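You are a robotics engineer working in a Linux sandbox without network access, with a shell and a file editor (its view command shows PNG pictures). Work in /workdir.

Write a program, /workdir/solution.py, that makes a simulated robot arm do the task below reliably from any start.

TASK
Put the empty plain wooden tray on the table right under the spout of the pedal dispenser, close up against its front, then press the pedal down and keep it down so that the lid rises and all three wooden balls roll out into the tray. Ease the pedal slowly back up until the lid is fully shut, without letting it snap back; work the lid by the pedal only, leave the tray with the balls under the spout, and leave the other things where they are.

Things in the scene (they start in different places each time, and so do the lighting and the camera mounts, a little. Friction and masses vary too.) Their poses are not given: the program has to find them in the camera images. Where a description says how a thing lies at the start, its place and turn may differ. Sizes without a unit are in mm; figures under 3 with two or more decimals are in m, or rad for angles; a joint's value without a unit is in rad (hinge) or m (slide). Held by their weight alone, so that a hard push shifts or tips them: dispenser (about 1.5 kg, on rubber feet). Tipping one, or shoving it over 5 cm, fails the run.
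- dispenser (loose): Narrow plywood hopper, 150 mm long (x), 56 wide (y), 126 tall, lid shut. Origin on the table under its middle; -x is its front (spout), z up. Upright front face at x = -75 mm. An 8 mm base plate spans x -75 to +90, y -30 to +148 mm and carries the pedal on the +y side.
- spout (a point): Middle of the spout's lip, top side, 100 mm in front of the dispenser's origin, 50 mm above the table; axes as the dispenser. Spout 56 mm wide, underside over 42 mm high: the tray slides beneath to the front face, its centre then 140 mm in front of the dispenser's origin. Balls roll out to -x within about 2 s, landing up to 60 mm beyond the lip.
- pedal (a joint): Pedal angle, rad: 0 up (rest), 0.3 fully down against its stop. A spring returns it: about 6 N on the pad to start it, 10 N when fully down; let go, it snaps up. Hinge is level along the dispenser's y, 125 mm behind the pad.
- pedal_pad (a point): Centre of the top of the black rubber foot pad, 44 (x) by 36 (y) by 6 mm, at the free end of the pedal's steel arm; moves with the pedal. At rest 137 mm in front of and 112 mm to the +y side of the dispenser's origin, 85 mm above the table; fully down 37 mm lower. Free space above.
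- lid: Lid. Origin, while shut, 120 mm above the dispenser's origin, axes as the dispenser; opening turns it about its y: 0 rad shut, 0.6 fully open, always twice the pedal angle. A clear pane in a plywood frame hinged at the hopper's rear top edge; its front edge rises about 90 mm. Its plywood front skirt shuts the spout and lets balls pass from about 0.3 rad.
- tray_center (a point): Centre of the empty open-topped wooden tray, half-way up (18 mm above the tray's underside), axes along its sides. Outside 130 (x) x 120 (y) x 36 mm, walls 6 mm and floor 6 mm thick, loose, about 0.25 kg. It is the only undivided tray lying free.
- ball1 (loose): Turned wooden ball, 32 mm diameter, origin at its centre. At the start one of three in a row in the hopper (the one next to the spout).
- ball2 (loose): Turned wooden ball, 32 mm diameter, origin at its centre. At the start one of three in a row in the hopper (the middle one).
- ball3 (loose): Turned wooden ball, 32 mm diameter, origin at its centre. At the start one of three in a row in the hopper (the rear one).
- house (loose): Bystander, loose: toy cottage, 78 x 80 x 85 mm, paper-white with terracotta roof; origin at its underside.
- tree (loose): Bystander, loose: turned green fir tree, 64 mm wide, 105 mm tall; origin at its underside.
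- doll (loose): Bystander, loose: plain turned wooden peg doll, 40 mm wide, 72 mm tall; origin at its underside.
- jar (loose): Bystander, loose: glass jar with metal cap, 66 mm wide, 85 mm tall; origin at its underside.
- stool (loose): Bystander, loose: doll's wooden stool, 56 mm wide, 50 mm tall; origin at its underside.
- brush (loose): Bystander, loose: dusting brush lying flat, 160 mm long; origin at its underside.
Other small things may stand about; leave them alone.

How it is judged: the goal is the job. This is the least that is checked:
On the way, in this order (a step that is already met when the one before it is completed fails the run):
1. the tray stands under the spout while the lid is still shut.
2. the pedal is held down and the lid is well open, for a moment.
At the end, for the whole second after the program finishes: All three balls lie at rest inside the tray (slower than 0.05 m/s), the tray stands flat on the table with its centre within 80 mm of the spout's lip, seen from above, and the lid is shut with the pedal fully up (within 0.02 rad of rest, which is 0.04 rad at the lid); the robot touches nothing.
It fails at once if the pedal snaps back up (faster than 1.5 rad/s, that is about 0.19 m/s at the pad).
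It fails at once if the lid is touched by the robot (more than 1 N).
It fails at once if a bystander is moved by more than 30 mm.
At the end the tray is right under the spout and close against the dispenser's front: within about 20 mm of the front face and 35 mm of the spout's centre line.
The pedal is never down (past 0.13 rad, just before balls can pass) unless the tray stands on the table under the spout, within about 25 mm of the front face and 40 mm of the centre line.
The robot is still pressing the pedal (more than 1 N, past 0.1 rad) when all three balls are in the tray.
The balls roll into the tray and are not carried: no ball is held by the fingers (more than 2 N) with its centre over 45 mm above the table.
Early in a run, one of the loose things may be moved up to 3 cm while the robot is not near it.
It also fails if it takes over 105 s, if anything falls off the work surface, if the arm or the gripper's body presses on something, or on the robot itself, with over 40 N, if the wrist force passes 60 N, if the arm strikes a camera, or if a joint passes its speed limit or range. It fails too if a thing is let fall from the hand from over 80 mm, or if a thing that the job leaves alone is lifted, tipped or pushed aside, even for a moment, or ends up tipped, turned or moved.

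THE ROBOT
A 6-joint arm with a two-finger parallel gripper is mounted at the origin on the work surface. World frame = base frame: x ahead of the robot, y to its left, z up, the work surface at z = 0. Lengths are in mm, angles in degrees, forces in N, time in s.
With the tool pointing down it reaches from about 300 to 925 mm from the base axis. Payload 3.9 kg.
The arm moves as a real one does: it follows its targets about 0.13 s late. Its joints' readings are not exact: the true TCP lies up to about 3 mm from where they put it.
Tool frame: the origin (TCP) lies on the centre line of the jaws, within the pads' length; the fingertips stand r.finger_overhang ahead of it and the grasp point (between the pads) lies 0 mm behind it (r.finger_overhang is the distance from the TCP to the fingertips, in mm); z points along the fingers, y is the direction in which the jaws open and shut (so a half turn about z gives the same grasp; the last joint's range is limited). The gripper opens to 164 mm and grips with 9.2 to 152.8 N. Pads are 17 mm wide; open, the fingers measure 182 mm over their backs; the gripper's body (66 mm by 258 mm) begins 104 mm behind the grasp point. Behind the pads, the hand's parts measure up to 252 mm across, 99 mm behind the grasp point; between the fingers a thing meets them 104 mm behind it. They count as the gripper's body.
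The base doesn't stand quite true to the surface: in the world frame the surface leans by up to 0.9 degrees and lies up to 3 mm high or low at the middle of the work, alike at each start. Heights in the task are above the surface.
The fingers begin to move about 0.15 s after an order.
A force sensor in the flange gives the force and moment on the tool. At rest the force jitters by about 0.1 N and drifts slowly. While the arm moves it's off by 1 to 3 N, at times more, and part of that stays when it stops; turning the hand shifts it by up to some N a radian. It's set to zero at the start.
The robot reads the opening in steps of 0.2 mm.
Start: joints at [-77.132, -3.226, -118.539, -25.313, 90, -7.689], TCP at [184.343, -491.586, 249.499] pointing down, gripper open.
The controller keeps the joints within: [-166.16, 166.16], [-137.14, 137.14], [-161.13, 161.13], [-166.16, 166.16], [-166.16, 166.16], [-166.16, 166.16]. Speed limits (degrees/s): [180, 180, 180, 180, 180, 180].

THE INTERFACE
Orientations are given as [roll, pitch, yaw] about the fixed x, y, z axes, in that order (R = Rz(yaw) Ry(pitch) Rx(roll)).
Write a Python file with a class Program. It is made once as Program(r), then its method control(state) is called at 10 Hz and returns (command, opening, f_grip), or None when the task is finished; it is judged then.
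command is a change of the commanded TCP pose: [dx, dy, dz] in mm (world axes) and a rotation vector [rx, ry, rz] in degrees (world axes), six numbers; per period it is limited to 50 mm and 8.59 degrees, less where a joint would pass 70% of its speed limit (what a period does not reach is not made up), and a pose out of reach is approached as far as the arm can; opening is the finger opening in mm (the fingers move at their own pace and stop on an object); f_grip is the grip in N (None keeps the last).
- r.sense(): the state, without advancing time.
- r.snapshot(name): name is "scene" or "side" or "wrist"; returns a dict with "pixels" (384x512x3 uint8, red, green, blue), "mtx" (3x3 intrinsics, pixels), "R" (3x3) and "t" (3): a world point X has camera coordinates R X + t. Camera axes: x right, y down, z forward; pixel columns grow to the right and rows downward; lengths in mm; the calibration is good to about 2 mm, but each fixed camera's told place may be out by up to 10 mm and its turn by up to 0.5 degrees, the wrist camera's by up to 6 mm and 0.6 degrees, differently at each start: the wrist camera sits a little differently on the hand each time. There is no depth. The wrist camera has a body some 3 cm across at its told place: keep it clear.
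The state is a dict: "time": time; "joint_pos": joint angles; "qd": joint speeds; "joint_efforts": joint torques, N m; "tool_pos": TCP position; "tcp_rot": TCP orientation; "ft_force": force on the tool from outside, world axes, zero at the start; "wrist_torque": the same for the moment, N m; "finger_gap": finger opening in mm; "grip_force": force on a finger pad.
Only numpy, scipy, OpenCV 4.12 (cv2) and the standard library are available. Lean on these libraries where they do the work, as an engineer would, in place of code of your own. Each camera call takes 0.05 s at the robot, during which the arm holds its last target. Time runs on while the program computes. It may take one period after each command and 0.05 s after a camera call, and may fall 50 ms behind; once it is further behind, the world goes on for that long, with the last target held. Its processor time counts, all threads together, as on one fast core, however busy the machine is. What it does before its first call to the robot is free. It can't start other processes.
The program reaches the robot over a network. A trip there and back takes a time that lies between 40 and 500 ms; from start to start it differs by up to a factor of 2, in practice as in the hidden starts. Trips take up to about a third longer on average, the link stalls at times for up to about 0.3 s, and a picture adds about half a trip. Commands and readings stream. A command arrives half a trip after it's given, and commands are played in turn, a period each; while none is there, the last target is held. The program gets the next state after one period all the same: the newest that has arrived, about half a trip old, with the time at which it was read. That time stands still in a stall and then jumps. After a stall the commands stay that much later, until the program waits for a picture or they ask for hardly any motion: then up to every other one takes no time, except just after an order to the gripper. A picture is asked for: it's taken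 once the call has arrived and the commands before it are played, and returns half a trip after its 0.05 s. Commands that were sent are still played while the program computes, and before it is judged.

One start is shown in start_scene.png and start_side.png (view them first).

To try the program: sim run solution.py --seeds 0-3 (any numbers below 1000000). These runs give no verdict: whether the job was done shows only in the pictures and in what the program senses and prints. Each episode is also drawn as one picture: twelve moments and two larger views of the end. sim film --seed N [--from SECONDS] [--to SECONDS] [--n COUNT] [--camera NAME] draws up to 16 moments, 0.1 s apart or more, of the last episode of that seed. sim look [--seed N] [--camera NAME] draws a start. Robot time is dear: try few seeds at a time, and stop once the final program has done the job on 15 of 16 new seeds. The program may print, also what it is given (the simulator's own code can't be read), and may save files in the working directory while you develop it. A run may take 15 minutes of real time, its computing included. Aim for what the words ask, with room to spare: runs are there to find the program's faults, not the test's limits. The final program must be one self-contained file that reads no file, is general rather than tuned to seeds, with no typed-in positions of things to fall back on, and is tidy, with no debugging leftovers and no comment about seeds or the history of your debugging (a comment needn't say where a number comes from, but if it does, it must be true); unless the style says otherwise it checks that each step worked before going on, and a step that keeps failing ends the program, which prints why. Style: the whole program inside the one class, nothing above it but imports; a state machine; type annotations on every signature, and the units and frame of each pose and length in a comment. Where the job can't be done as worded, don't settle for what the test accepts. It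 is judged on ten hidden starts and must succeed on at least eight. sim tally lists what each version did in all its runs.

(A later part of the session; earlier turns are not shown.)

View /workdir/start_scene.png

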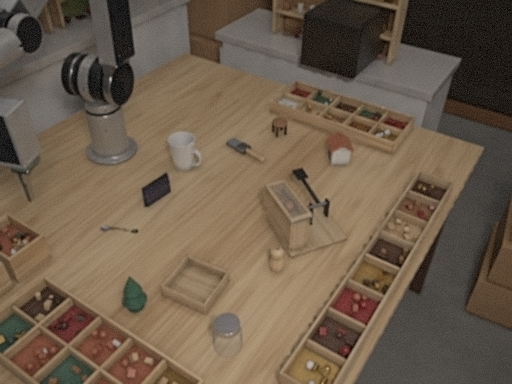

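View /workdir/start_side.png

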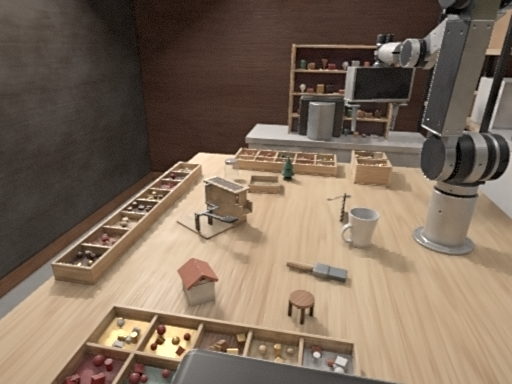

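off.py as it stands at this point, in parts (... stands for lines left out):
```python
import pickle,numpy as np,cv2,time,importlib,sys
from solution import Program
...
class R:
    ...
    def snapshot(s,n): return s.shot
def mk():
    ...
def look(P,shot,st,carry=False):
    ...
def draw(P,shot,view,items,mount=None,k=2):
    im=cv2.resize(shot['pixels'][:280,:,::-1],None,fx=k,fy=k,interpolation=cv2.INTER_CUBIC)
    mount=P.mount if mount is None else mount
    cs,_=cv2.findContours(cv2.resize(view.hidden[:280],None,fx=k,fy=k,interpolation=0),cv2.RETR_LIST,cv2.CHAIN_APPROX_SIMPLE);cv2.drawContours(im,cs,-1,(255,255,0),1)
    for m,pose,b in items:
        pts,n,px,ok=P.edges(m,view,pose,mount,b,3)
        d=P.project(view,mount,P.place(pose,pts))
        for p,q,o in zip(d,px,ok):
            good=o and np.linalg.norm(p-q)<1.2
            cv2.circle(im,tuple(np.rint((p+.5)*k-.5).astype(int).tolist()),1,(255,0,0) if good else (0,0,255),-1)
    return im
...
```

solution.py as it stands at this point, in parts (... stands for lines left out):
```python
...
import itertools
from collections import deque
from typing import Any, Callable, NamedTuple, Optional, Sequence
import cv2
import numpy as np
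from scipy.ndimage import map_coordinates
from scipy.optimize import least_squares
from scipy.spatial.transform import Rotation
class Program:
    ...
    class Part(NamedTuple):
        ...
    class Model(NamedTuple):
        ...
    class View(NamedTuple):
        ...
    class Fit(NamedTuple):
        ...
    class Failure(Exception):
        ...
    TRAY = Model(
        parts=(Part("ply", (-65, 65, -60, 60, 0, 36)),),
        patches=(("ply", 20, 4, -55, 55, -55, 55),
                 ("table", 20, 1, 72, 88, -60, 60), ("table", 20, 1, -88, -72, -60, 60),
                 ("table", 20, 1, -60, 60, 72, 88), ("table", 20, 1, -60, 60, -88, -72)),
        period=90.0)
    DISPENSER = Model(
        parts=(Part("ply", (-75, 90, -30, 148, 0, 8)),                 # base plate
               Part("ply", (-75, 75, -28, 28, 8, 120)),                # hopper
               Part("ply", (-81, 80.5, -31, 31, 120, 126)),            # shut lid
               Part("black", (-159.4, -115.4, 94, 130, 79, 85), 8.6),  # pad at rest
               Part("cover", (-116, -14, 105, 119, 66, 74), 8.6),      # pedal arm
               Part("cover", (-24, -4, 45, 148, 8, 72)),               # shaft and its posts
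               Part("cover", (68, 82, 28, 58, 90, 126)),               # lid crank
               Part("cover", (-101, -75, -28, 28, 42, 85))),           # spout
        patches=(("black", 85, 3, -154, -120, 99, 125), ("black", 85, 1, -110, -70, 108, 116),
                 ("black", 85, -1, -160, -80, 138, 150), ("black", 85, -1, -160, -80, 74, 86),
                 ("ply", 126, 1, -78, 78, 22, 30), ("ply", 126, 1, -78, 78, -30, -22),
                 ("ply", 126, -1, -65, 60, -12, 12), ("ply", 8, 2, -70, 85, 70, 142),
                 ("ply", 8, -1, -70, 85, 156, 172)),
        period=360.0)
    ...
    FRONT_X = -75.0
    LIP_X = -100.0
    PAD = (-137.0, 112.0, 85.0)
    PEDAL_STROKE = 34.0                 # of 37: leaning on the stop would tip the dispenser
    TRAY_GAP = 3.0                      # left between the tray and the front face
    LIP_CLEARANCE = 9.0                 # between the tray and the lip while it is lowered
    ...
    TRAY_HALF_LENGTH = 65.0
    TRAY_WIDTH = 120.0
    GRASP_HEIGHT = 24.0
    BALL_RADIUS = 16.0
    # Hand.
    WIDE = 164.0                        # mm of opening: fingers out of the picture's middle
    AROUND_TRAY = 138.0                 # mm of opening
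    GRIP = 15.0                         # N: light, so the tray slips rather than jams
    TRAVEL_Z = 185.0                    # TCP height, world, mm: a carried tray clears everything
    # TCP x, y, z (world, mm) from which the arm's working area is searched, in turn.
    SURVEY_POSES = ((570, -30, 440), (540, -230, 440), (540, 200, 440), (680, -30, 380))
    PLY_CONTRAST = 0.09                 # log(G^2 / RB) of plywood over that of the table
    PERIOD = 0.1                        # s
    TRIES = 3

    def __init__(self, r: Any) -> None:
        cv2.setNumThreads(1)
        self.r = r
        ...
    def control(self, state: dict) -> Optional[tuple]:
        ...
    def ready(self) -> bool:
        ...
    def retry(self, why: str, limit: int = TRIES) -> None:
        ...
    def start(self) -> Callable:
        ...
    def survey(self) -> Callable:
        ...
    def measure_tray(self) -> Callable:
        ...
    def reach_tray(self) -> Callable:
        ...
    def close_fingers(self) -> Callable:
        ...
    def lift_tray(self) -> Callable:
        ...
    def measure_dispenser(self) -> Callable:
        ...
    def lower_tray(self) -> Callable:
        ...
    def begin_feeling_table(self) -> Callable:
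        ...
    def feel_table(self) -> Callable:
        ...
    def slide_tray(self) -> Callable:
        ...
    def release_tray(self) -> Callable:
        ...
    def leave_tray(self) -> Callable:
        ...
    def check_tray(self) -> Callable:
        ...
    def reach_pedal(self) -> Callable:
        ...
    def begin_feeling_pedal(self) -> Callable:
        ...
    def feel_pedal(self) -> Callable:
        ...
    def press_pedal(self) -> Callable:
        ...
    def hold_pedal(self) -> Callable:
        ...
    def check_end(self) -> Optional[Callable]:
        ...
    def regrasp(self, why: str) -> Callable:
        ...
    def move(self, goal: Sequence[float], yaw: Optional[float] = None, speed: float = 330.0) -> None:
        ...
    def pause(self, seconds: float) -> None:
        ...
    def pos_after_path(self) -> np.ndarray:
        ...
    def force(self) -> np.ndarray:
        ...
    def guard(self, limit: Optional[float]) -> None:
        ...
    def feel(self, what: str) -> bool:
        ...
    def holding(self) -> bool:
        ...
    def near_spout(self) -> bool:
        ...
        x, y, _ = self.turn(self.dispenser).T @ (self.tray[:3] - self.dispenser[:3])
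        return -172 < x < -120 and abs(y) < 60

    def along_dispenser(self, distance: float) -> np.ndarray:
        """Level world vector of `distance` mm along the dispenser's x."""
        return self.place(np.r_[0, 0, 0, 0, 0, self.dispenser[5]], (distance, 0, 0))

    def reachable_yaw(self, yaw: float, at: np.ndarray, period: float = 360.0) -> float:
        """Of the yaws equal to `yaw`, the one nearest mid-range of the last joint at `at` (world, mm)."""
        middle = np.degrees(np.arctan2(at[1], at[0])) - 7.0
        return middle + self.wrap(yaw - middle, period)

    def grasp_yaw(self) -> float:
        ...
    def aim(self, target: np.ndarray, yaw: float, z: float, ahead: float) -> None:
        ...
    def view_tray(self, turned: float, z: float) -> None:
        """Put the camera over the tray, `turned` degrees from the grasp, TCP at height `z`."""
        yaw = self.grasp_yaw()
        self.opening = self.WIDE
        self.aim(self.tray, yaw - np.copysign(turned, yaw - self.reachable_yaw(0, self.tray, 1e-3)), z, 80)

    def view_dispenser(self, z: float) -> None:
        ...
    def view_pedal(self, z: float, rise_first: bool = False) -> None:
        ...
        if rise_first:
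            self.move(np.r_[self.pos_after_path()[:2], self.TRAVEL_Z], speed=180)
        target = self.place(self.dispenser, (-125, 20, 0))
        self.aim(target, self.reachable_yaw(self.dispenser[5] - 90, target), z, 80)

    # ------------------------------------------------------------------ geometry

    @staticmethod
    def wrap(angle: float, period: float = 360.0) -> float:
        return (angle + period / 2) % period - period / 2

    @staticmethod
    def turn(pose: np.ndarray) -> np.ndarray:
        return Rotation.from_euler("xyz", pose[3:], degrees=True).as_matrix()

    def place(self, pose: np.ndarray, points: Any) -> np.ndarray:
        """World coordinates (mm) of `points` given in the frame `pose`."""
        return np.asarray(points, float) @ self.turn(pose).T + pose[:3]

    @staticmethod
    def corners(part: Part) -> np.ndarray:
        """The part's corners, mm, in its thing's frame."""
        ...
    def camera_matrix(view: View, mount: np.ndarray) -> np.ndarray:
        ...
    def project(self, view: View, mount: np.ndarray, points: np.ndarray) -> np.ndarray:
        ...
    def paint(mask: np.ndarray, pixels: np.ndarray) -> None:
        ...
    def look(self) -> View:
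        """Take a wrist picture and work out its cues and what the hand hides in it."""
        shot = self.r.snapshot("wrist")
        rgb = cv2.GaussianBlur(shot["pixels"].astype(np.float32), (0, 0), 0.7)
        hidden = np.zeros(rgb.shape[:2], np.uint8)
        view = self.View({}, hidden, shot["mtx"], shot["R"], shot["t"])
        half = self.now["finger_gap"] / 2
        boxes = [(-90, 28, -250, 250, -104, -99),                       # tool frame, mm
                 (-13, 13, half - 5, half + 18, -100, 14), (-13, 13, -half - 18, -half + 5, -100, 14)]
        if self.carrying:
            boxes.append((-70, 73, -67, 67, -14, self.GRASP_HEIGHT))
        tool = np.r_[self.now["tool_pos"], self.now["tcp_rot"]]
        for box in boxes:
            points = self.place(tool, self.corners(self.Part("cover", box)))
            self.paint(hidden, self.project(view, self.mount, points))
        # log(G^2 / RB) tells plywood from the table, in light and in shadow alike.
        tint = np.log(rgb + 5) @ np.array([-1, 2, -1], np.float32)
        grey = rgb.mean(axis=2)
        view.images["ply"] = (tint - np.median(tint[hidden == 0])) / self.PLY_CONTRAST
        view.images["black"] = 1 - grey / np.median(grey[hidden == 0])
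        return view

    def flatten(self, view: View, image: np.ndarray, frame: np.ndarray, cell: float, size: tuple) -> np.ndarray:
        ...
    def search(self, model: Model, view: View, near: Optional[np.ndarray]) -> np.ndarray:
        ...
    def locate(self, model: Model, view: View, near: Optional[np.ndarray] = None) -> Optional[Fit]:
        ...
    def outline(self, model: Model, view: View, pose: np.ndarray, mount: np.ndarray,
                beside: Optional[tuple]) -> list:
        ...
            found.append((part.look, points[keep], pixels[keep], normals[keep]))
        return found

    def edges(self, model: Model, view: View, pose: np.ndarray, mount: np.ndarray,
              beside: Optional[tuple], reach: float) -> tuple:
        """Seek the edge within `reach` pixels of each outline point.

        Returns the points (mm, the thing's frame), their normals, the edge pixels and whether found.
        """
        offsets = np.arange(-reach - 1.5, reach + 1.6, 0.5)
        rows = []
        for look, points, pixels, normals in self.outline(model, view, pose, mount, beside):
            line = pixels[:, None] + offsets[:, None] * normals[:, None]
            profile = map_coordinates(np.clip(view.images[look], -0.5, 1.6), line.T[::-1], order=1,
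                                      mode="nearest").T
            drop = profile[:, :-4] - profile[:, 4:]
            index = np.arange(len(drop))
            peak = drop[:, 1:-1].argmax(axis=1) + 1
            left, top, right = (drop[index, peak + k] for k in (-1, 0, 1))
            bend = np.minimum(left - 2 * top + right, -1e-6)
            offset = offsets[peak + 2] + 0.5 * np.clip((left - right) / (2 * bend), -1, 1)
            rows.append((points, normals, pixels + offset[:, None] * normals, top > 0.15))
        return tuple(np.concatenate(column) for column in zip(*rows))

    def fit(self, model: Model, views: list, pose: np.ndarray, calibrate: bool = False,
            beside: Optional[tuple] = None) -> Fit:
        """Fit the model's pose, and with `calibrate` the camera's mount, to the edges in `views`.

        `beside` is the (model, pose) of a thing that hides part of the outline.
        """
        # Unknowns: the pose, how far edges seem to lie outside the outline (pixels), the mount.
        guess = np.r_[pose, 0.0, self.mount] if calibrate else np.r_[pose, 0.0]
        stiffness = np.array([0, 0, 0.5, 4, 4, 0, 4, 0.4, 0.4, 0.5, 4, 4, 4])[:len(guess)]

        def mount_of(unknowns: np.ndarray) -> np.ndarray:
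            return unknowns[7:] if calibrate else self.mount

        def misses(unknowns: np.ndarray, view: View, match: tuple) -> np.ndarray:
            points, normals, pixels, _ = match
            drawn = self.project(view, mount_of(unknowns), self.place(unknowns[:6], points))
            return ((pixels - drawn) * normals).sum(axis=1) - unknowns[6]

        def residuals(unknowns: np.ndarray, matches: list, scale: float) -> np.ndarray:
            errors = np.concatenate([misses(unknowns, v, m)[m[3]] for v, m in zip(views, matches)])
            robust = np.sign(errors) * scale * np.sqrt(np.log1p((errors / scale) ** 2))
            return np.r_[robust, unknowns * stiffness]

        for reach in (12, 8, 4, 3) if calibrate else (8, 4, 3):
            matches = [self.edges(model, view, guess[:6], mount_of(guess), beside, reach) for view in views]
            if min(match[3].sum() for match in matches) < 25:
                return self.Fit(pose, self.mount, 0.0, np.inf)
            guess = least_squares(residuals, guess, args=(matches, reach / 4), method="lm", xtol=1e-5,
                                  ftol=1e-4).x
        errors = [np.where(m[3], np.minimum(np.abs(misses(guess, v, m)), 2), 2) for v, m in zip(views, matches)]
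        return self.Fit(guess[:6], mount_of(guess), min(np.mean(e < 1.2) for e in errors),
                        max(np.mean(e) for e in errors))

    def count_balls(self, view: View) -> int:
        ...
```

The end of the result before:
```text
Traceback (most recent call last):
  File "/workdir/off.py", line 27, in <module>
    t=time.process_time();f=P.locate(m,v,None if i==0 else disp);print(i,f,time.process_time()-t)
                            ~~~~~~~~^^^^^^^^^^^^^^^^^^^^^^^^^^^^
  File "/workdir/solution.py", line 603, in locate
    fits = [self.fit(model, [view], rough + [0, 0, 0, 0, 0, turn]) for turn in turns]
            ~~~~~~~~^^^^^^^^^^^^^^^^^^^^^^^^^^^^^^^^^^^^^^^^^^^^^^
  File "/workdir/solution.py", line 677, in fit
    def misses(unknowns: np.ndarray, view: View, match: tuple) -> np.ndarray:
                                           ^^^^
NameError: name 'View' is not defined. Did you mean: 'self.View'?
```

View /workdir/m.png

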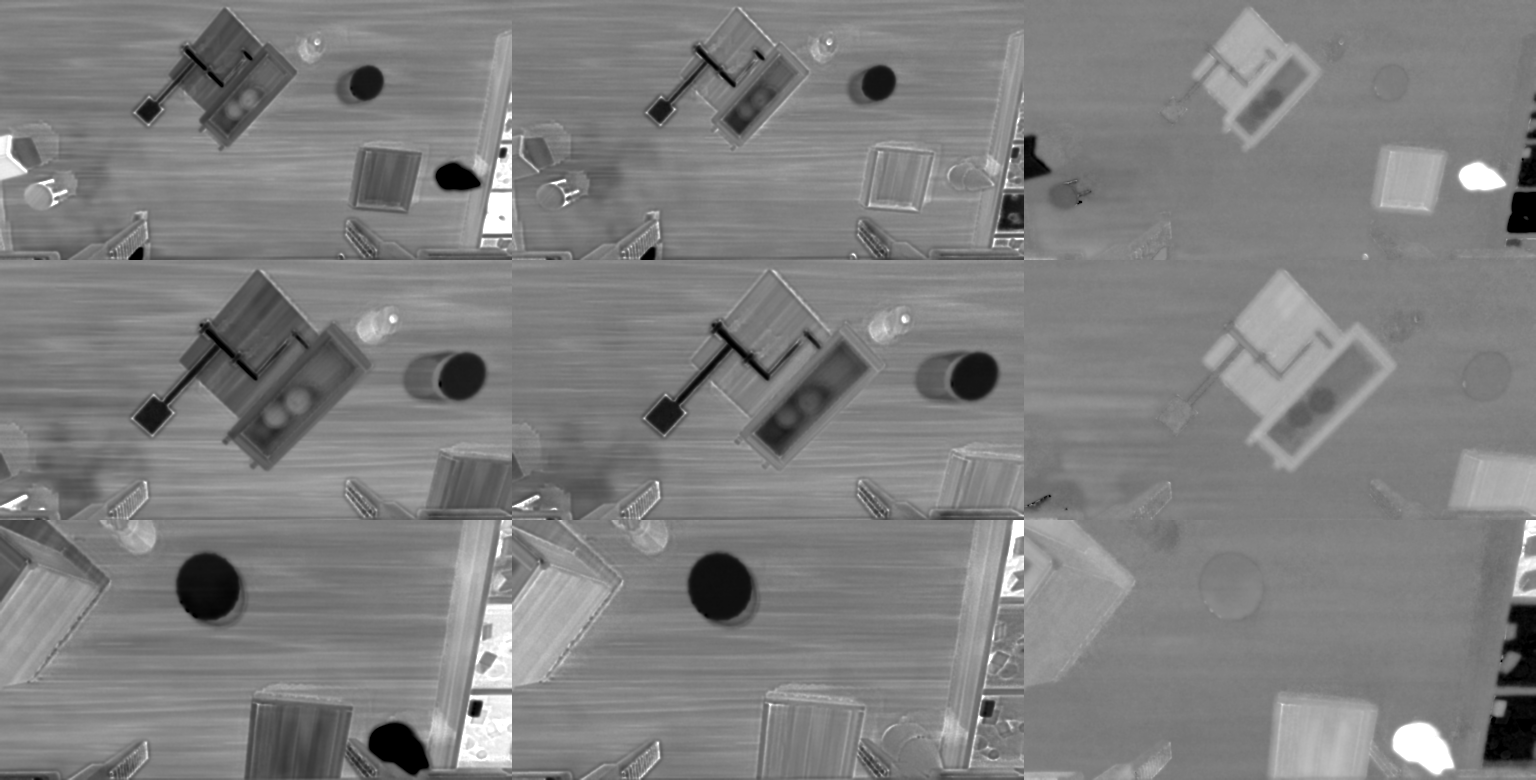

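```bash
cd /workdir; sed -i 's/def misses(unknowns: np.ndarray, view: View,/def misses(unknowns: np.ndarray, view: "Program.View",/' solution.py; wc -l solution.py; OMP_NUM_THREADS=1 python3 off.py
```

View /workdir/m.png

```text
708 solution.py
0 Fit(pose=array([682.43, -36.4 ,   4.18,   0.13,   0.15, 315.75]), mount=array([0., 0., 0., 0., 0., 0.]), support=np.float64(0.6976744186046512), error=np.float64(0.8288285660860325)) 0.35548217200000004
0 Fit(pose=array([ 528.62, -312.15,    1.4 ,    0.04,    0.01,  173.87]), mount=array([0., 0., 0., 0., 0., 0.]), support=np.float64(0.8382352941176471), error=np.float64(0.6992150836309968)) 0.07444483499999999
1 Fit(pose=array([684.99, -33.52,   5.28,   0.34,  -0.29, 316.06]), mount=array([0., 0., 0., 0., 0., 0.]), support=np.float64(0.7120418848167539), error=np.float64(0.8155494897431962)) 0.05968873200000002
2 Fit(pose=array([685.29, -34.62,   5.  ,   0.37,  -0.13, 316.25]), mount=array([0., 0., 0., 0., 0., 0.]), support=np.float64(0.7625570776255708), error=np.float64(0.6940633777944656)) 0.06696755399999998
3 Fit(pose=array([688.56, -29.54,   5.43,   0.5 ,  -0.48, 315.92]), mount=array([0., 0., 0., 0., 0., 0.]), support=np.float64(0.8208092485549133), error=np.float64(0.6370485694083042)) 0.05637927099999995
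4 Fit(pose=array([690.77, -39.89,   4.04,   0.47,  -0.23, 316.62]), mount=array([0., 0., 0., 0., 0., 0.]), support=np.float64(0.7289156626506024), error=np.float64(0.8262131633719759)) 0.05992905100000012
Fit(pose=array([688.87, -34.2 ,   2.47,   0.2 ,  -0.34, 316.24]), mount=array([ 0.21,  3.27, -2.03, -0.22, -0.11,  0.22]), support=np.float64(0.37341772151898733), error=np.float64(1.3034339488945803)) 0.16929364000000002
[0.73 0.82 0.91]
```

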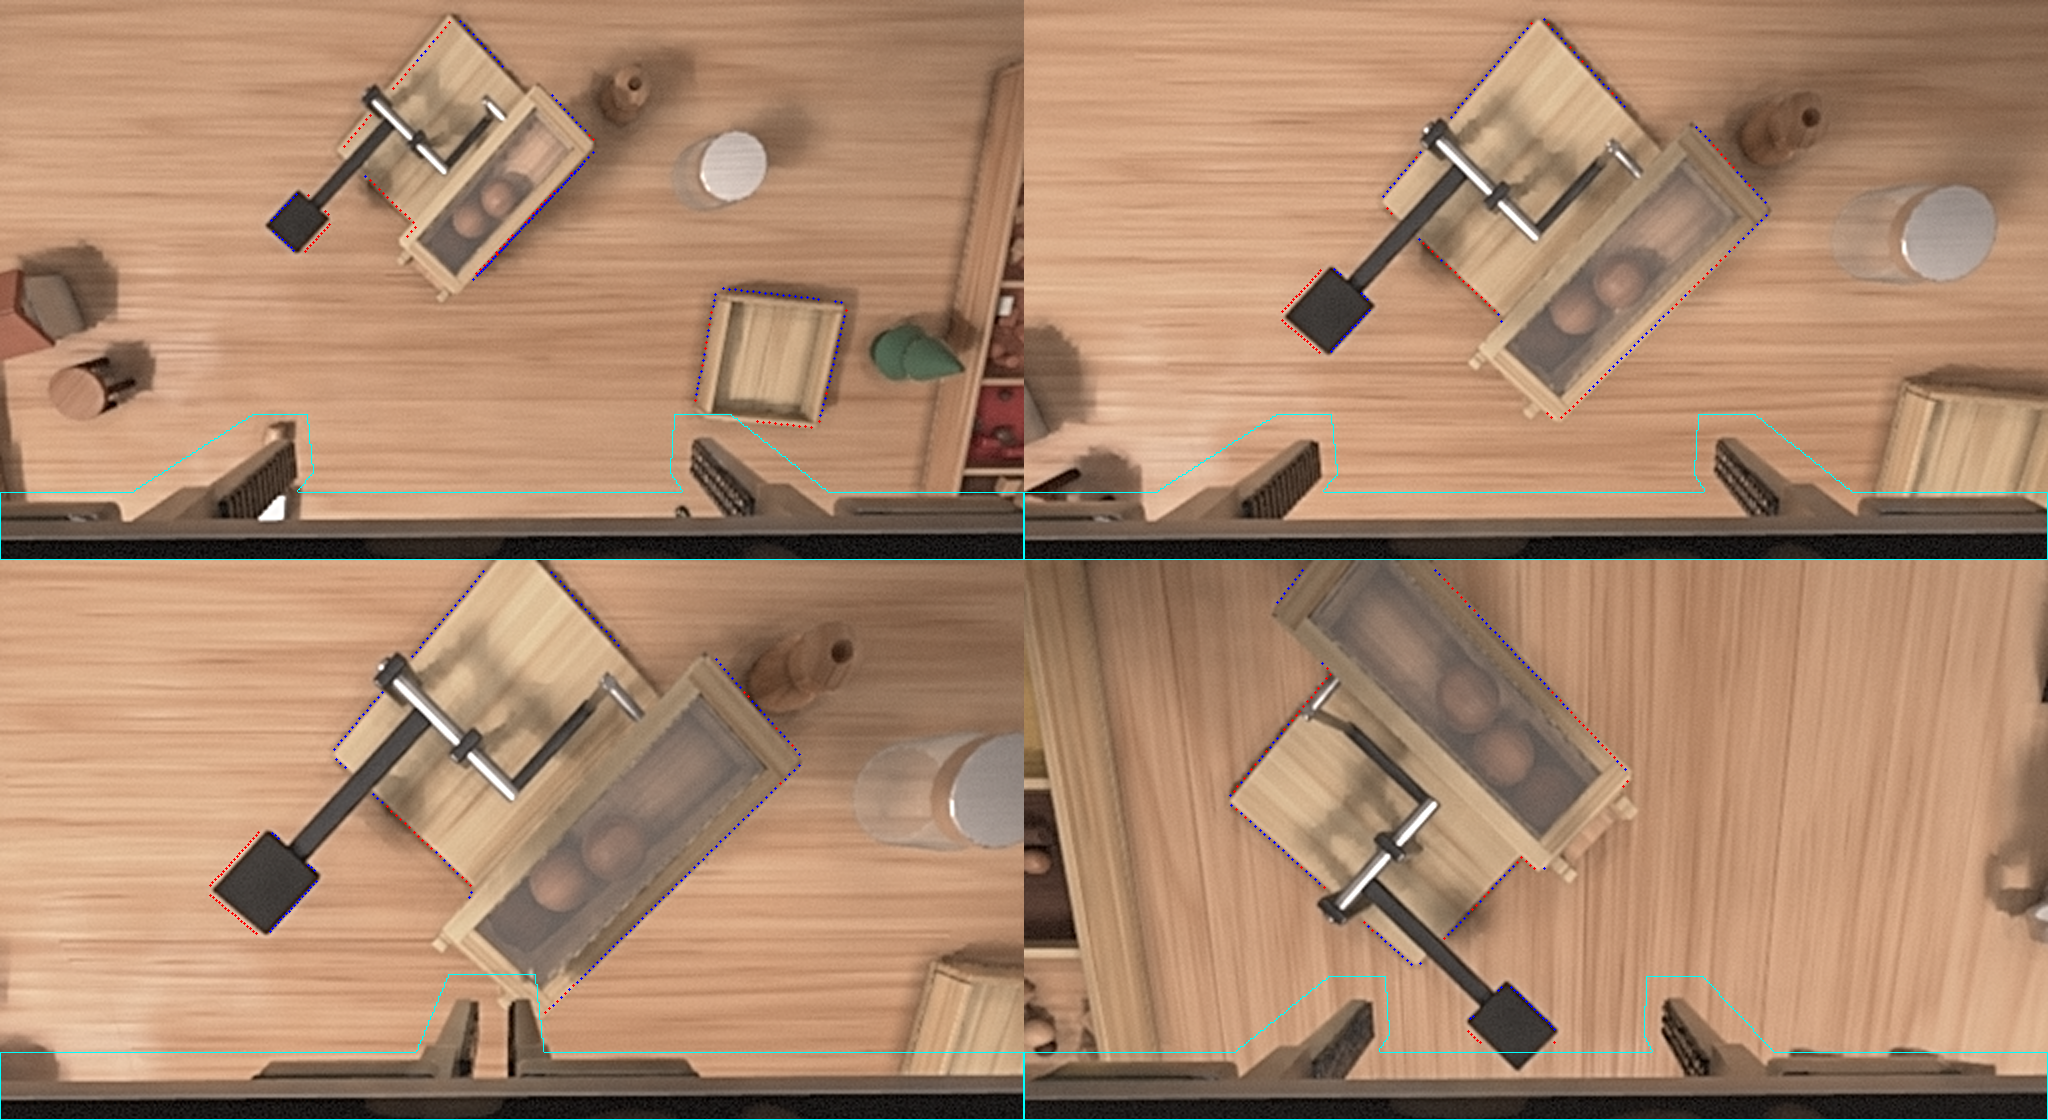

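```bash
cd /workdir; cat > prof.py <<'E'
from off import *
from scipy.ndimage import map_coordinates
D=pickle.load(open('data/p1.pkl','rb'));P=mk()
P.mount=np.array([3.7,3.8,-.7,-.14,-.59,.07]);pose=np.array([688.6,-35.7,.6,-.4,-.6,-43.6])
for i in (0,1,2,3,4):
    v=look(P,D[i]['wrist'],D[i]['st'])
    for lk,pts,px,n in P.outline(P.DISPENSER,v,pose,P.mount,None):
        for u in np.unique(n,axis=0):
            k=(n==u).all(1)
            if k.sum()<5: continue
            line=px[k][:,None]+np.arange(-5,6)[:,None]*u
            pr=map_coordinates(v.images[lk],line.T[::-1],order=1).T
            print(i,lk.ljust(5),k.sum(),u,pts[k].mean(0).round(),pr.mean(0))
v=look(P,D[1]['wrist'],D[1]['st'])
cv2.imwrite('m.png',cv2.resize(np.clip(v.images['ply'][:230,110:400]*150+60,0,255).astype(np.uint8),None,fx=4,fy=4,interpolation=0))
E
python3 prof.py; head -30 solution.py
```

View /workdir/m.png

```text
0 ply   23 [-0.77 -0.64] [ 11. 148.   8.] [0.74 0.77 0.78 0.75 0.68 0.58 0.51 0.41 0.23 0.09 0.01]
0 ply   12 [-0.69  0.72] [-75.  84.   8.] [0.78 0.77 0.71 0.62 0.53 0.48 0.4  0.23 0.1  0.05 0.02]
0 ply   11 [ 0.72 -0.69] [ 90. 114.   8.] [ 0.83  0.81  0.74  0.66  0.61  0.67  0.72  0.41  0.1   0.01 -0.  ]
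0 ply   26 [0.73 0.68] [  8. -30.   0.] [0.59 0.65 0.65 0.59 0.52 0.53 0.54 0.35 0.17 0.09 0.06]
0 ply   24 [0.73 0.68] [  0. -28.   8.] [0.49 0.58 0.65 0.65 0.6  0.53 0.53 0.55 0.37 0.18 0.09]
0 ply   11 [ 0.73 -0.69] [ 80.  -2. 126.] [0.68 0.69 0.7  0.65 0.58 0.55 0.51 0.34 0.18 0.1  0.06]
0 ply   30 [0.73 0.68] [  5. -31. 120.] [0.52 0.61 0.65 0.64 0.57 0.52 0.53 0.49 0.3  0.14 0.07]
0 black 10 [-0.74 -0.68] [-137.  130.   85.] [ 0.63  0.64  0.66  0.68  0.62  0.33  0.   -0.12 -0.12 -0.1  -0.09]
0 black 8 [-0.67  0.74] [-159.  111.   88.] [ 0.64  0.65  0.67  0.66  0.48  0.15 -0.05 -0.08 -0.06 -0.05 -0.05]
0 black 10 [0.74 0.68] [-138.   94.   79.] [ 0.65  0.68  0.69  0.54  0.21 -0.04 -0.08 -0.05 -0.03 -0.02 -0.02]
1 ply   33 [-0.76 -0.65] [ 11. 148.   8.] [ 0.81  0.81  0.81  0.76  0.68  0.59  0.51  0.41  0.24  0.08 -0.01]
1 ply   23 [-0.69  0.73] [-75.  79.   8.] [ 0.77  0.76  0.7   0.6   0.5   0.43  0.35  0.19  0.06 -0.   -0.02]
1 ply   20 [ 0.73 -0.68] [ 90. 104.   8.] [ 0.88  0.84  0.76  0.66  0.61  0.65  0.61  0.35  0.1  -0.   -0.02]
1 ply   48 [0.7  0.71] [  1. -31. 126.] [0.7  0.72 0.72 0.71 0.64 0.51 0.39 0.27 0.15 0.07 0.03]
1 ply   18 [ 0.74 -0.67] [ 80.   1. 126.] [0.71 0.73 0.71 0.62 0.52 0.44 0.34 0.22 0.13 0.07 0.04]
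1 black 15 [-0.73 -0.68] [-137.  130.   85.] [ 0.63  0.63  0.65  0.68  0.58  0.26 -0.05 -0.14 -0.13 -0.11 -0.1 ]
1 black 12 [-0.66  0.75] [-159.  111.   88.] [ 0.63  0.64  0.67  0.64  0.41  0.08 -0.1  -0.11 -0.1  -0.09 -0.09]
1 black 6 [ 0.67 -0.74] [-116.  112.   76.] [ 0.63  0.64  0.68  0.68  0.47  0.12 -0.06 -0.07 -0.05 -0.04 -0.04]
1 black 14 [0.73 0.68] [-137.   94.   79.] [ 0.65  0.67  0.69  0.6   0.3   0.01 -0.07 -0.05 -0.03 -0.03 -0.02]
2 ply   33 [-0.76 -0.65] [  2. 148.   8.] [ 0.89  0.92  0.92  0.88  0.79  0.68  0.57  0.45  0.26  0.08 -0.03]
2 ply   24 [-0.69  0.73] [-75.  77.   8.] [ 0.8   0.78  0.71  0.58  0.47  0.41  0.31  0.13 -0.01 -0.07 -0.08]
2 ply   19 [ 0.74 -0.68] [90. 95.  8.] [ 0.94  0.88  0.78  0.67  0.63  0.69  0.65  0.34  0.09 -0.02 -0.05]
2 ply   59 [0.7  0.72] [  1. -31. 126.] [ 0.67  0.67  0.67  0.66  0.61  0.47  0.29  0.14  0.05  0.   -0.02]
2 ply   22 [ 0.75 -0.66] [ 80.  -1. 126.] [ 0.7   0.69  0.64  0.57  0.48  0.41  0.36  0.26  0.08 -0.03 -0.07]
2 black 18 [-0.74 -0.68] [-138.  130.   85.] [ 0.61  0.62  0.64  0.67  0.54  0.19 -0.1  -0.18 -0.16 -0.14 -0.13]
2 black 15 [-0.65  0.76] [-159.  111.   88.] [ 0.62  0.64  0.66  0.6   0.34  0.01 -0.13 -0.13 -0.11 -0.1  -0.1 ]
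2 black 7 [ 0.67 -0.75] [-116.  111.   76.] [ 0.63  0.65  0.71  0.71  0.45  0.08 -0.08 -0.08 -0.06 -0.05 -0.04]
2 black 18 [0.73 0.68] [-138.   94.   79.] [ 0.64  0.67  0.7   0.58  0.25 -0.03 -0.09 -0.07 -0.05 -0.05 -0.04]
3 ply   27 [-0.78 -0.63] [90. 94.  8.] [ 0.56  0.52  0.45  0.38  0.35  0.39  0.32  0.13  0.03 -0.01 -0.01]
3 ply   32 [-0.66  0.75] [ 10. 148.   8.] [ 0.77  0.78  0.77  0.73  0.64  0.55  0.46  0.35  0.19  0.06 -0.  ]
3 ply   20 [0.73 0.69] [-75.  80.   8.] [0.78 0.76 0.69 0.59 0.49 0.45 0.36 0.2  0.07 0.01 0.  ]
3 ply   9 [-0.79 -0.61] [ 80.  16. 126.] [ 0.72  0.72  0.67  0.59  0.51  0.43  0.3   0.16  0.05 -0.   -0.02]
3 ply   7 [-0.69  0.72] [-21.  31. 126.] [0.83 0.82 0.8  0.75 0.66 0.55 0.45 0.33 0.19 0.09 0.05]
3 ply   48 [ 0.72 -0.69] [-19. -31. 126.] [0.7  0.71 0.72 0.72 0.66 0.54 0.4  0.27 0.15 0.07 0.03]
3 black 5 [-0.71 -0.7 ] [-116.  110.   76.] [ 0.63  0.64  0.66  0.69  0.59  0.25 -0.05 -0.14 -0.12 -0.1  -0.08]
3 black 14 [-0.69  0.72] [-134.  130.   85.] [ 0.61  0.62  0.65  0.66  0.51  0.18 -0.08 -0.14 -0.12 -0.1  -0.1 ]
3 black 10 [0.7  0.72] [-159.  109.   88.] [ 0.62  0.64  0.66  0.57  0.29  0.   -0.1  -0.09 -0.07 -0.07 -0.07]
3 black 16 [ 0.7  -0.72] [-138.   94.   79.] [ 0.64  0.67  0.7   0.56  0.21 -0.05 -0.11 -0.09 -0.07 -0.06 -0.06]
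4 ply   24 [-0.73 -0.68] [-75.  76.   0.] [ 0.76  0.73  0.66  0.56  0.48  0.45  0.38  0.2   0.07  0.   -0.02]
4 ply   23 [0.69 0.73] [90. 94.  8.] [ 0.8   0.77  0.7   0.61  0.56  0.56  0.46  0.24  0.08 -0.   -0.04]
4 ply   31 [ 0.73 -0.69] [ 12. 148.   8.] [0.81 0.81 0.79 0.74 0.65 0.56 0.48 0.37 0.2  0.07 0.  ]
4 ply   28 [-0.67  0.75] [-34. -31. 126.] [0.71 0.72 0.73 0.75 0.72 0.61 0.49 0.38 0.26 0.14 0.05]
4 black 16 [-0.76 -0.65] [-159.  112.   88.] [ 0.65  0.67  0.69  0.66  0.46  0.15 -0.02 -0.04 -0.02 -0.01 -0.01]
4 black 19 [-0.73  0.69] [-137.   94.   79.] [ 0.66  0.68  0.71  0.7   0.5   0.17 -0.   -0.01  0.01  0.02  0.03]
4 black 7 [0.74 0.67] [-115.  114.   82.] [ 0.66  0.67  0.7   0.72  0.57  0.23 -0.01 -0.06 -0.04 -0.03 -0.03]
4 black 20 [ 0.75 -0.66] [-137.  130.   85.] [ 0.65  0.67  0.69  0.67  0.45  0.12 -0.06 -0.07 -0.06 -0.05 -0.05]
"""Put the tray under the pedal dispenser's spout and dispense the three balls into it."""
import itertools
from collections import deque
from typing import Any, Callable, NamedTuple, Optional, Sequence

import cv2
import numpy as np
from scipy.ndimage import map_coordinates
from scipy.optimize import least_squares
from scipy.spatial.transform import Rotation


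class Program:
    """State machine: find, grasp and place the tray, then work the pedal.

    Lengths are in mm, angles in degrees, forces in N and times in s. A thing's pose is
    [x, y, z, roll, pitch, yaw] in the world frame, with its origin under its middle. The tool
    always points down, so its pose is a world position and a world yaw.
    """

    class Part(NamedTuple):
        """A box of a thing's model."""
        look: str                       # "ply" or "black": its outline is measured; "cover": it only hides
        box: tuple                      # x0, x1, y0, y1, z0, z1: mm, the thing's frame
        pitch: float = 0.0              # degrees about the y axis through the box's centre

    class Model(NamedTuple):
        """What a thing looks like."""
        parts: tuple
        patches: tuple                  # (cue, z, weight, x0, x1, y0, y1): mm, the thing's frame
```

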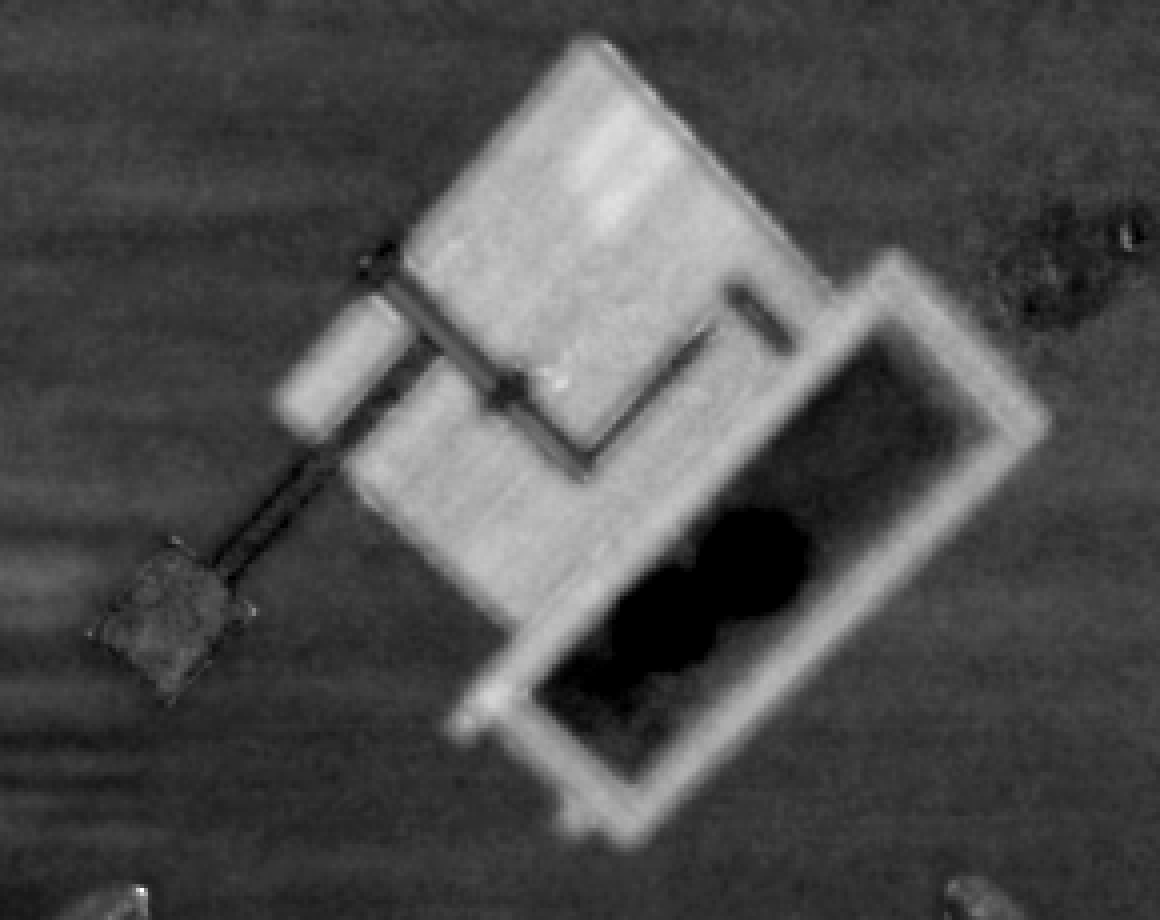

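```bash
cd /workdir; python3 - <<'E'
s=open('solution.py').read()
def rep(a,b):
    global s
    assert s.count(a)==1,a
    s=s.replace(a,b)
rep('''        rgb = cv2.GaussianBlur(shot["pixels"].astype(np.float32), (0, 0), 0.7)
''','''        rgb = shot["pixels"].astype(np.float32)
''')
rep('''        # log(G^2 / RB) tells plywood from the table, in light and in shadow alike.
        tint = np.log(rgb + 5) @ np.array([-1, 2, -1], np.float32)
        grey = rgb.mean(axis=2)
''','''        # The camera's colour is softer than its brightness: soften the brightness to match.
        grey = cv2.cvtColor(rgb, cv2.COLOR_RGB2GRAY)
        soft = rgb + (cv2.GaussianBlur(grey, (0, 0), 2.0) - grey)[..., None]
        # log(G^2 / RB) tells plywood from the table, in light and in shadow alike.
        tint = np.log(np.maximum(soft, 0) + 5) @ np.array([-1, 2, -1], np.float32)
''')
rep("import map_coordinates","import gaussian_filter1d, map_coordinates")
rep("PLY_CONTRAST = 0.09 ","PLY_CONTRAST = 0.07 ")
rep('''        Returns the points (mm, the thing's frame), their normals, the edge pixels and whether found.
        """
        offsets = np.arange(-reach - 1.5, reach + 1.6, 0.5)''','''        Returns the points (mm, the thing's frame), their normals, the edge pixels, whether each
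        was found, and whether it belongs to a black part.
        """
        margin = 8                      # samples, of half a pixel each
        offsets = np.arange(-2 * reach - margin, 2 * reach + margin + 1) / 2''')
rep('''            drop = profile[:, :-4] - profile[:, 4:]
            index = np.arange(len(drop))
            peak = drop[:, 1:-1].argmax(axis=1) + 1
''','''            drop = -2 * gaussian_filter1d(profile, 3.5 if look == "ply" else 2.0, order=1, mode="nearest")
            index = np.arange(len(drop))
            peak = drop[:, margin:-margin].argmax(axis=1) + margin
''')
rep("offsets[peak + 2]","offsets[peak]")
rep("normals, top > 0.15))","normals, top > 0.05,\n                         np.full(len(points), look == \"black\")))")
rep('''how far edges seem to lie outside the outline (pixels), the mount.
        guess = np.r_[pose, 0.0, self.mount] if calibrate else np.r_[pose, 0.0]
        stiffness = np.array([0, 0, 0.5, 4, 4, 0, 4, 0.4,''','''how far ply and black edges seem to lie outside the outline (pixels), the mount.
        guess = np.r_[pose, 0.0, 0.0, self.mount] if calibrate else np.r_[pose, 0.0, 0.0]
        stiffness = np.array([0, 0, 0.5, 4, 4, 0, 4, 2, 0.4,''')
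rep("unknowns[7:]","unknowns[8:]")
rep("pixels, _ = match","pixels, _, black = match")
rep(".sum(axis=1) - unknowns[6]",".sum(axis=1) - np.where(black, unknowns[7], unknowns[6])")
open('solution.py','w').write(s)
E
sed -i 's/pts,n,px,ok=/pts,n,px,ok,_=/' off.py; OMP_NUM_THREADS=1 python3 off.py; python3 prof.py | head -20;  OMP_NUM_THREADS=1 python3 off.py >/dev/null
```

View /workdir/m.png

```text
0 Fit(pose=array([683.37, -33.32,   3.77,   0.34,   0.03, 315.86]), mount=array([0., 0., 0., 0., 0., 0.]), support=np.float64(0.9341317365269461), error=np.float64(0.44115534693860664)) 0.6191179910000001
0 Fit(pose=array([ 526.08, -312.08,   -0.82,   -0.01,    0.  ,  174.44]), mount=array([0., 0., 0., 0., 0., 0.]), support=np.float64(0.9848484848484849), error=np.float64(0.3984853696577305)) 0.17337101599999993
1 Fit(pose=array([684.53, -34.18,   1.82,   0.65,   0.03, 316.1 ]), mount=array([0., 0., 0., 0., 0., 0.]), support=np.float64(0.9894179894179894), error=np.float64(0.30865825856164086)) 0.10907516299999997
2 Fit(pose=array([684.9 , -34.95,   1.62,   0.57,   0.17, 316.2 ]), mount=array([0., 0., 0., 0., 0., 0.]), support=np.float64(0.9770642201834863), error=np.float64(0.3061045295945879)) 0.0851882209999999
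3 Fit(pose=array([688.97, -30.65,   1.94,   0.64,  -0.22, 316.14]), mount=array([0., 0., 0., 0., 0., 0.]), support=np.float64(0.8863636363636364), error=np.float64(0.5310966055399472)) 0.07330946900000002
4 Fit(pose=array([688.25, -39.5 ,   2.2 ,   0.31,   0.18, 316.07]), mount=array([0., 0., 0., 0., 0., 0.]), support=np.float64(0.9457831325301205), error=np.float64(0.3178475611695598)) 0.07242779899999996
Fit(pose=array([689.02, -34.96,   0.37,   0.55,  -0.02, 316.21]), mount=array([ 1.97,  3.39,  0.16, -0.15, -0.36,  0.01]), support=np.float64(0.8674698795180723), error=np.float64(0.6285618125238507)) 0.21359467600000026
[0.93 1.06 1.18]
0 ply   23 [-0.77 -0.64] [ 11. 148.   8.] [1.02 1.04 1.05 1.01 0.96 0.83 0.67 0.43 0.22 0.1  0.02]
0 ply   12 [-0.69  0.72] [-75.  84.   8.] [1.01 1.02 0.94 0.86 0.75 0.56 0.38 0.17 0.1  0.06 0.01]
0 ply   11 [ 0.72 -0.69] [ 90. 114.   8.] [1.08 1.07 1.04 0.98 0.89 0.69 0.48 0.28 0.09 0.02 0.01]
0 ply   26 [0.73 0.68] [  8. -30.   0.] [0.84 0.92 0.94 0.87 0.77 0.63 0.46 0.26 0.16 0.09 0.08]
0 ply   24 [0.73 0.68] [  0. -28.   8.] [0.69 0.83 0.91 0.94 0.89 0.78 0.63 0.46 0.28 0.15 0.09]
0 ply   11 [ 0.73 -0.69] [ 80.  -2. 126.] [0.9  0.95 0.95 0.9  0.84 0.71 0.52 0.3  0.21 0.13 0.08]
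0 ply   30 [0.73 0.68] [  5. -31. 120.] [0.73 0.87 0.92 0.93 0.86 0.75 0.61 0.41 0.23 0.13 0.06]
0 black 10 [-0.74 -0.68] [-137.  130.   85.] [ 0.64  0.64  0.65  0.69  0.7   0.34 -0.06 -0.14 -0.11 -0.09 -0.08]
0 black 8 [-0.67  0.74] [-159.  111.   88.] [ 0.65  0.65  0.68  0.71  0.54  0.11 -0.09 -0.08 -0.06 -0.05 -0.05]
0 black 10 [0.74 0.68] [-138.   94.   79.] [ 0.66  0.68  0.73  0.62  0.18 -0.1  -0.08 -0.04 -0.03 -0.02 -0.02]
1 ply   33 [-0.76 -0.65] [ 11. 148.   8.] [ 1.06  1.06  1.07  1.03  0.97  0.86  0.66  0.43  0.21  0.06 -0.02]
1 ply   23 [-0.69  0.73] [-75.  79.   8.] [ 0.99  1.    0.96  0.87  0.71  0.51  0.31  0.15  0.05 -0.01 -0.01]
1 ply   20 [ 0.73 -0.68] [ 90. 104.   8.] [1.15 1.11 1.08 0.99 0.85 0.64 0.4  0.21 0.05 0.01 0.  ]
1 ply   48 [0.7  0.71] [  1. -31. 126.] [0.94 0.97 0.97 0.92 0.84 0.69 0.5  0.31 0.17 0.07 0.03]
1 ply   18 [ 0.74 -0.67] [ 80.   1. 126.] [0.94 0.92 0.91 0.84 0.73 0.58 0.38 0.25 0.15 0.07 0.07]
1 black 15 [-0.73 -0.68] [-137.  130.   85.] [ 0.63  0.64  0.65  0.7   0.67  0.25 -0.12 -0.16 -0.12 -0.1  -0.09]
1 black 12 [-0.66  0.75] [-159.  111.   88.] [ 0.63  0.64  0.68  0.7   0.45  0.03 -0.13 -0.1  -0.09 -0.09 -0.09]
1 black 6 [ 0.67 -0.74] [-116.  112.   76.] [ 0.63  0.64  0.68  0.74  0.52  0.05 -0.1  -0.06 -0.05 -0.04 -0.04]
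1 black 14 [0.73 0.68] [-137.   94.   79.] [ 0.65  0.67  0.71  0.68  0.29 -0.05 -0.07 -0.04 -0.03 -0.03 -0.02]
2 ply   33 [-0.76 -0.65] [  2. 148.   8.] [ 1.13  1.17  1.18  1.17  1.11  0.96  0.74  0.45  0.2   0.03 -0.07]
```

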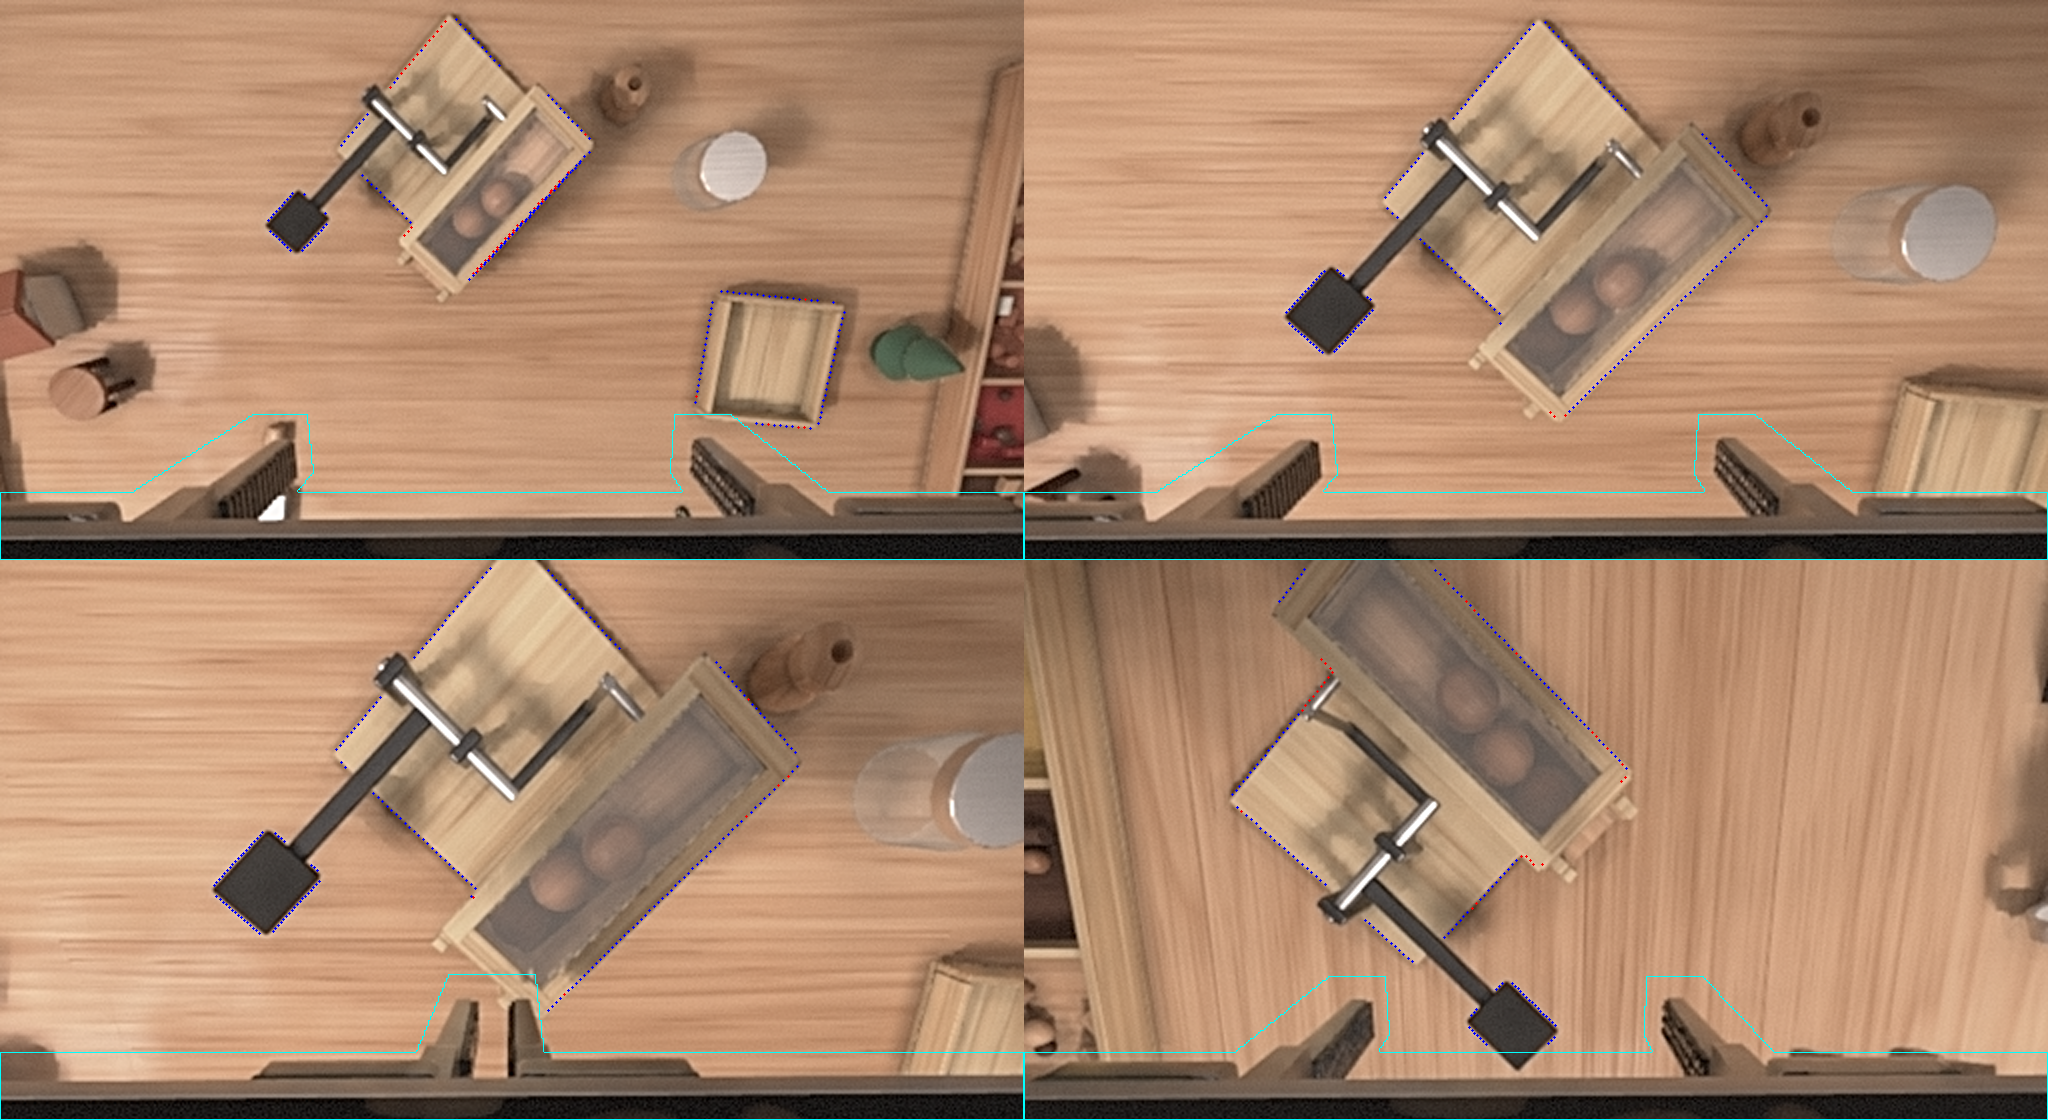

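```bash
cd /workdir; python3 - <<'E'
s=open('solution.py').read()
def rep(a,b):
    global s
    assert s.count(a)==1,a
    s=s.replace(a,b)
rep('''    def reachable_yaw(self''','''    @staticmethod
    def middle_yaw(at: np.ndarray) -> float:
        """Tool yaw with the last joint about mid-range when the TCP is at `at` (world, mm)."""
        return float(np.degrees(np.arctan2(at[1], at[0]))) - 7.0

    def reachable_yaw(self''')
rep('''        middle = np.degrees(np.arctan2(at[1], at[0])) - 7.0
''','''        middle = self.middle_yaw(at)
''')
rep("self.reachable_yaw(0, self.tray, 1e-3)","self.middle_yaw(self.tray)")
open('solution.py','w').write(s)
E
cat > devtail.py <<'E'

import pickle, os, hashlib
Base=Program
class Program(Base):
    def __init__(s,r):
        s.log=[];s.shots=[];s.last=None;s.fits=[]
        class W:
            finger_overhang=r.finger_overhang
            def snapshot(w,n):
                d=r.snapshot(n);s.shots.append(dict(shot=d,st=s.now,state=s.state.__name__,carry=s.carrying,mount=s.mount.copy(),tray=s.tray.copy(),disp=s.dispenser.copy()));return d
        super().__init__(W())
    def fit(s,model,views,pose,calibrate=False,beside=None):
        f=super().fit(model,views,pose,calibrate,beside)
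        s.fits.append((len(s.shots)-1,'T' if model is s.TRAY else 'D',f.pose,f.mount,f.support,f.error,calibrate,beside and beside[1]));return f
    def control(s,st):
        nm=s.state.__name__ if s.state else 'end'
        try: o=super().control(st)
        except Exception:
            import traceback;traceback.print_exc();o=None
        s.log.append(dict(st=st,state=nm,pos=s.pos.copy(),yaw=s.yaw,tare=s.tare.copy(),n=len(s.path),cz=s.contact_z))
        if o is None:
            k=hashlib.md5(s.shots[0]['shot']['t'].tobytes()).hexdigest()[:5];print('log',k)
            pickle.dump(dict(log=s.log,shots=s.shots,fits=s.fits),open(f'/workdir/data/r_{k}.pkl','wb'))
        return o
E
cat > rep.py <<'E'
from off import *
def report(k,pic=True):
    L=pickle.load(open(f'data/r_{k}.pkl','rb'));last=None
    print('==',k,' '.join(f"{l['state']}@{l['st']['time']:.1f}" for i,l in enumerate(L['log']) if i==0 or l['state']!=L['log'][i-1]['state']))
    for f in L['fits']: print(f[0],f[1],f[2],f'{f[4]:.2f} {f[5]:.2f}',f[3] if f[6] else '')
    P=mk();ims=[]
    for i,s in enumerate(L['shots']):
        P.mount=s['mount'];v=look(P,s['shot'],s['st'],s['carry']);it=[]
        for m,M,O in (('T',P.TRAY,P.DISPENSER),('D',P.DISPENSER,P.TRAY)):
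            c=[f for f in L['fits'] if f[0]==i and f[1]==m and not f[6]]
            if c:
                f=min(c,key=lambda f:f[5]);it.append((M,f[2],None if f[7] is None else (O,f[7])))
        ims.append(cv2.resize(draw(P,s['shot'],v,it),None,fx=2/3,fy=2/3,interpolation=cv2.INTER_AREA))
    while len(ims)%3: ims.append(ims[0]*0)
    cv2.imwrite('m.png',np.vstack([np.hstack(ims[i:i+3]) for i in range(0,len(ims),3)]))
    return L
def forces(L,states,step=1):
    for l in [l for l in L['log'] if l['state'] in states][::step]:
        st=l['st'];print(l['state'],f"{st['time']:.2f} cmd {l['pos'][2]:.1f}",st['tool_pos'],st['ft_force']-l['tare'],f"{st['finger_gap']:.1f} {st['grip_force']:.1f}")
if __name__=='__main__':
    L=report(sys.argv[1])
    if len(sys.argv)>2: forces(L,sys.argv[2].split(','),int(sys.argv[3]))
E
cat solution.py devtail.py > dev.py; sim run dev.py --seeds 0
```

```text
seed 0: ran (55.93 s, 0.38 s of it while the program computed)
  peaks (forces smoothed over 0.04 s; joint_speed as a share of its limit): {'wrist_N': 15.45, 'joint_speed': 0.47}
  printed:
    Tray: 3.6 mm from the front face, 0.9 mm off the centre line
    Done: the balls are in the tray and the lid is shut
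    log 242dc
seed 0 drawn, picture: /workdir/pics/film_3_0.png
1 run
```

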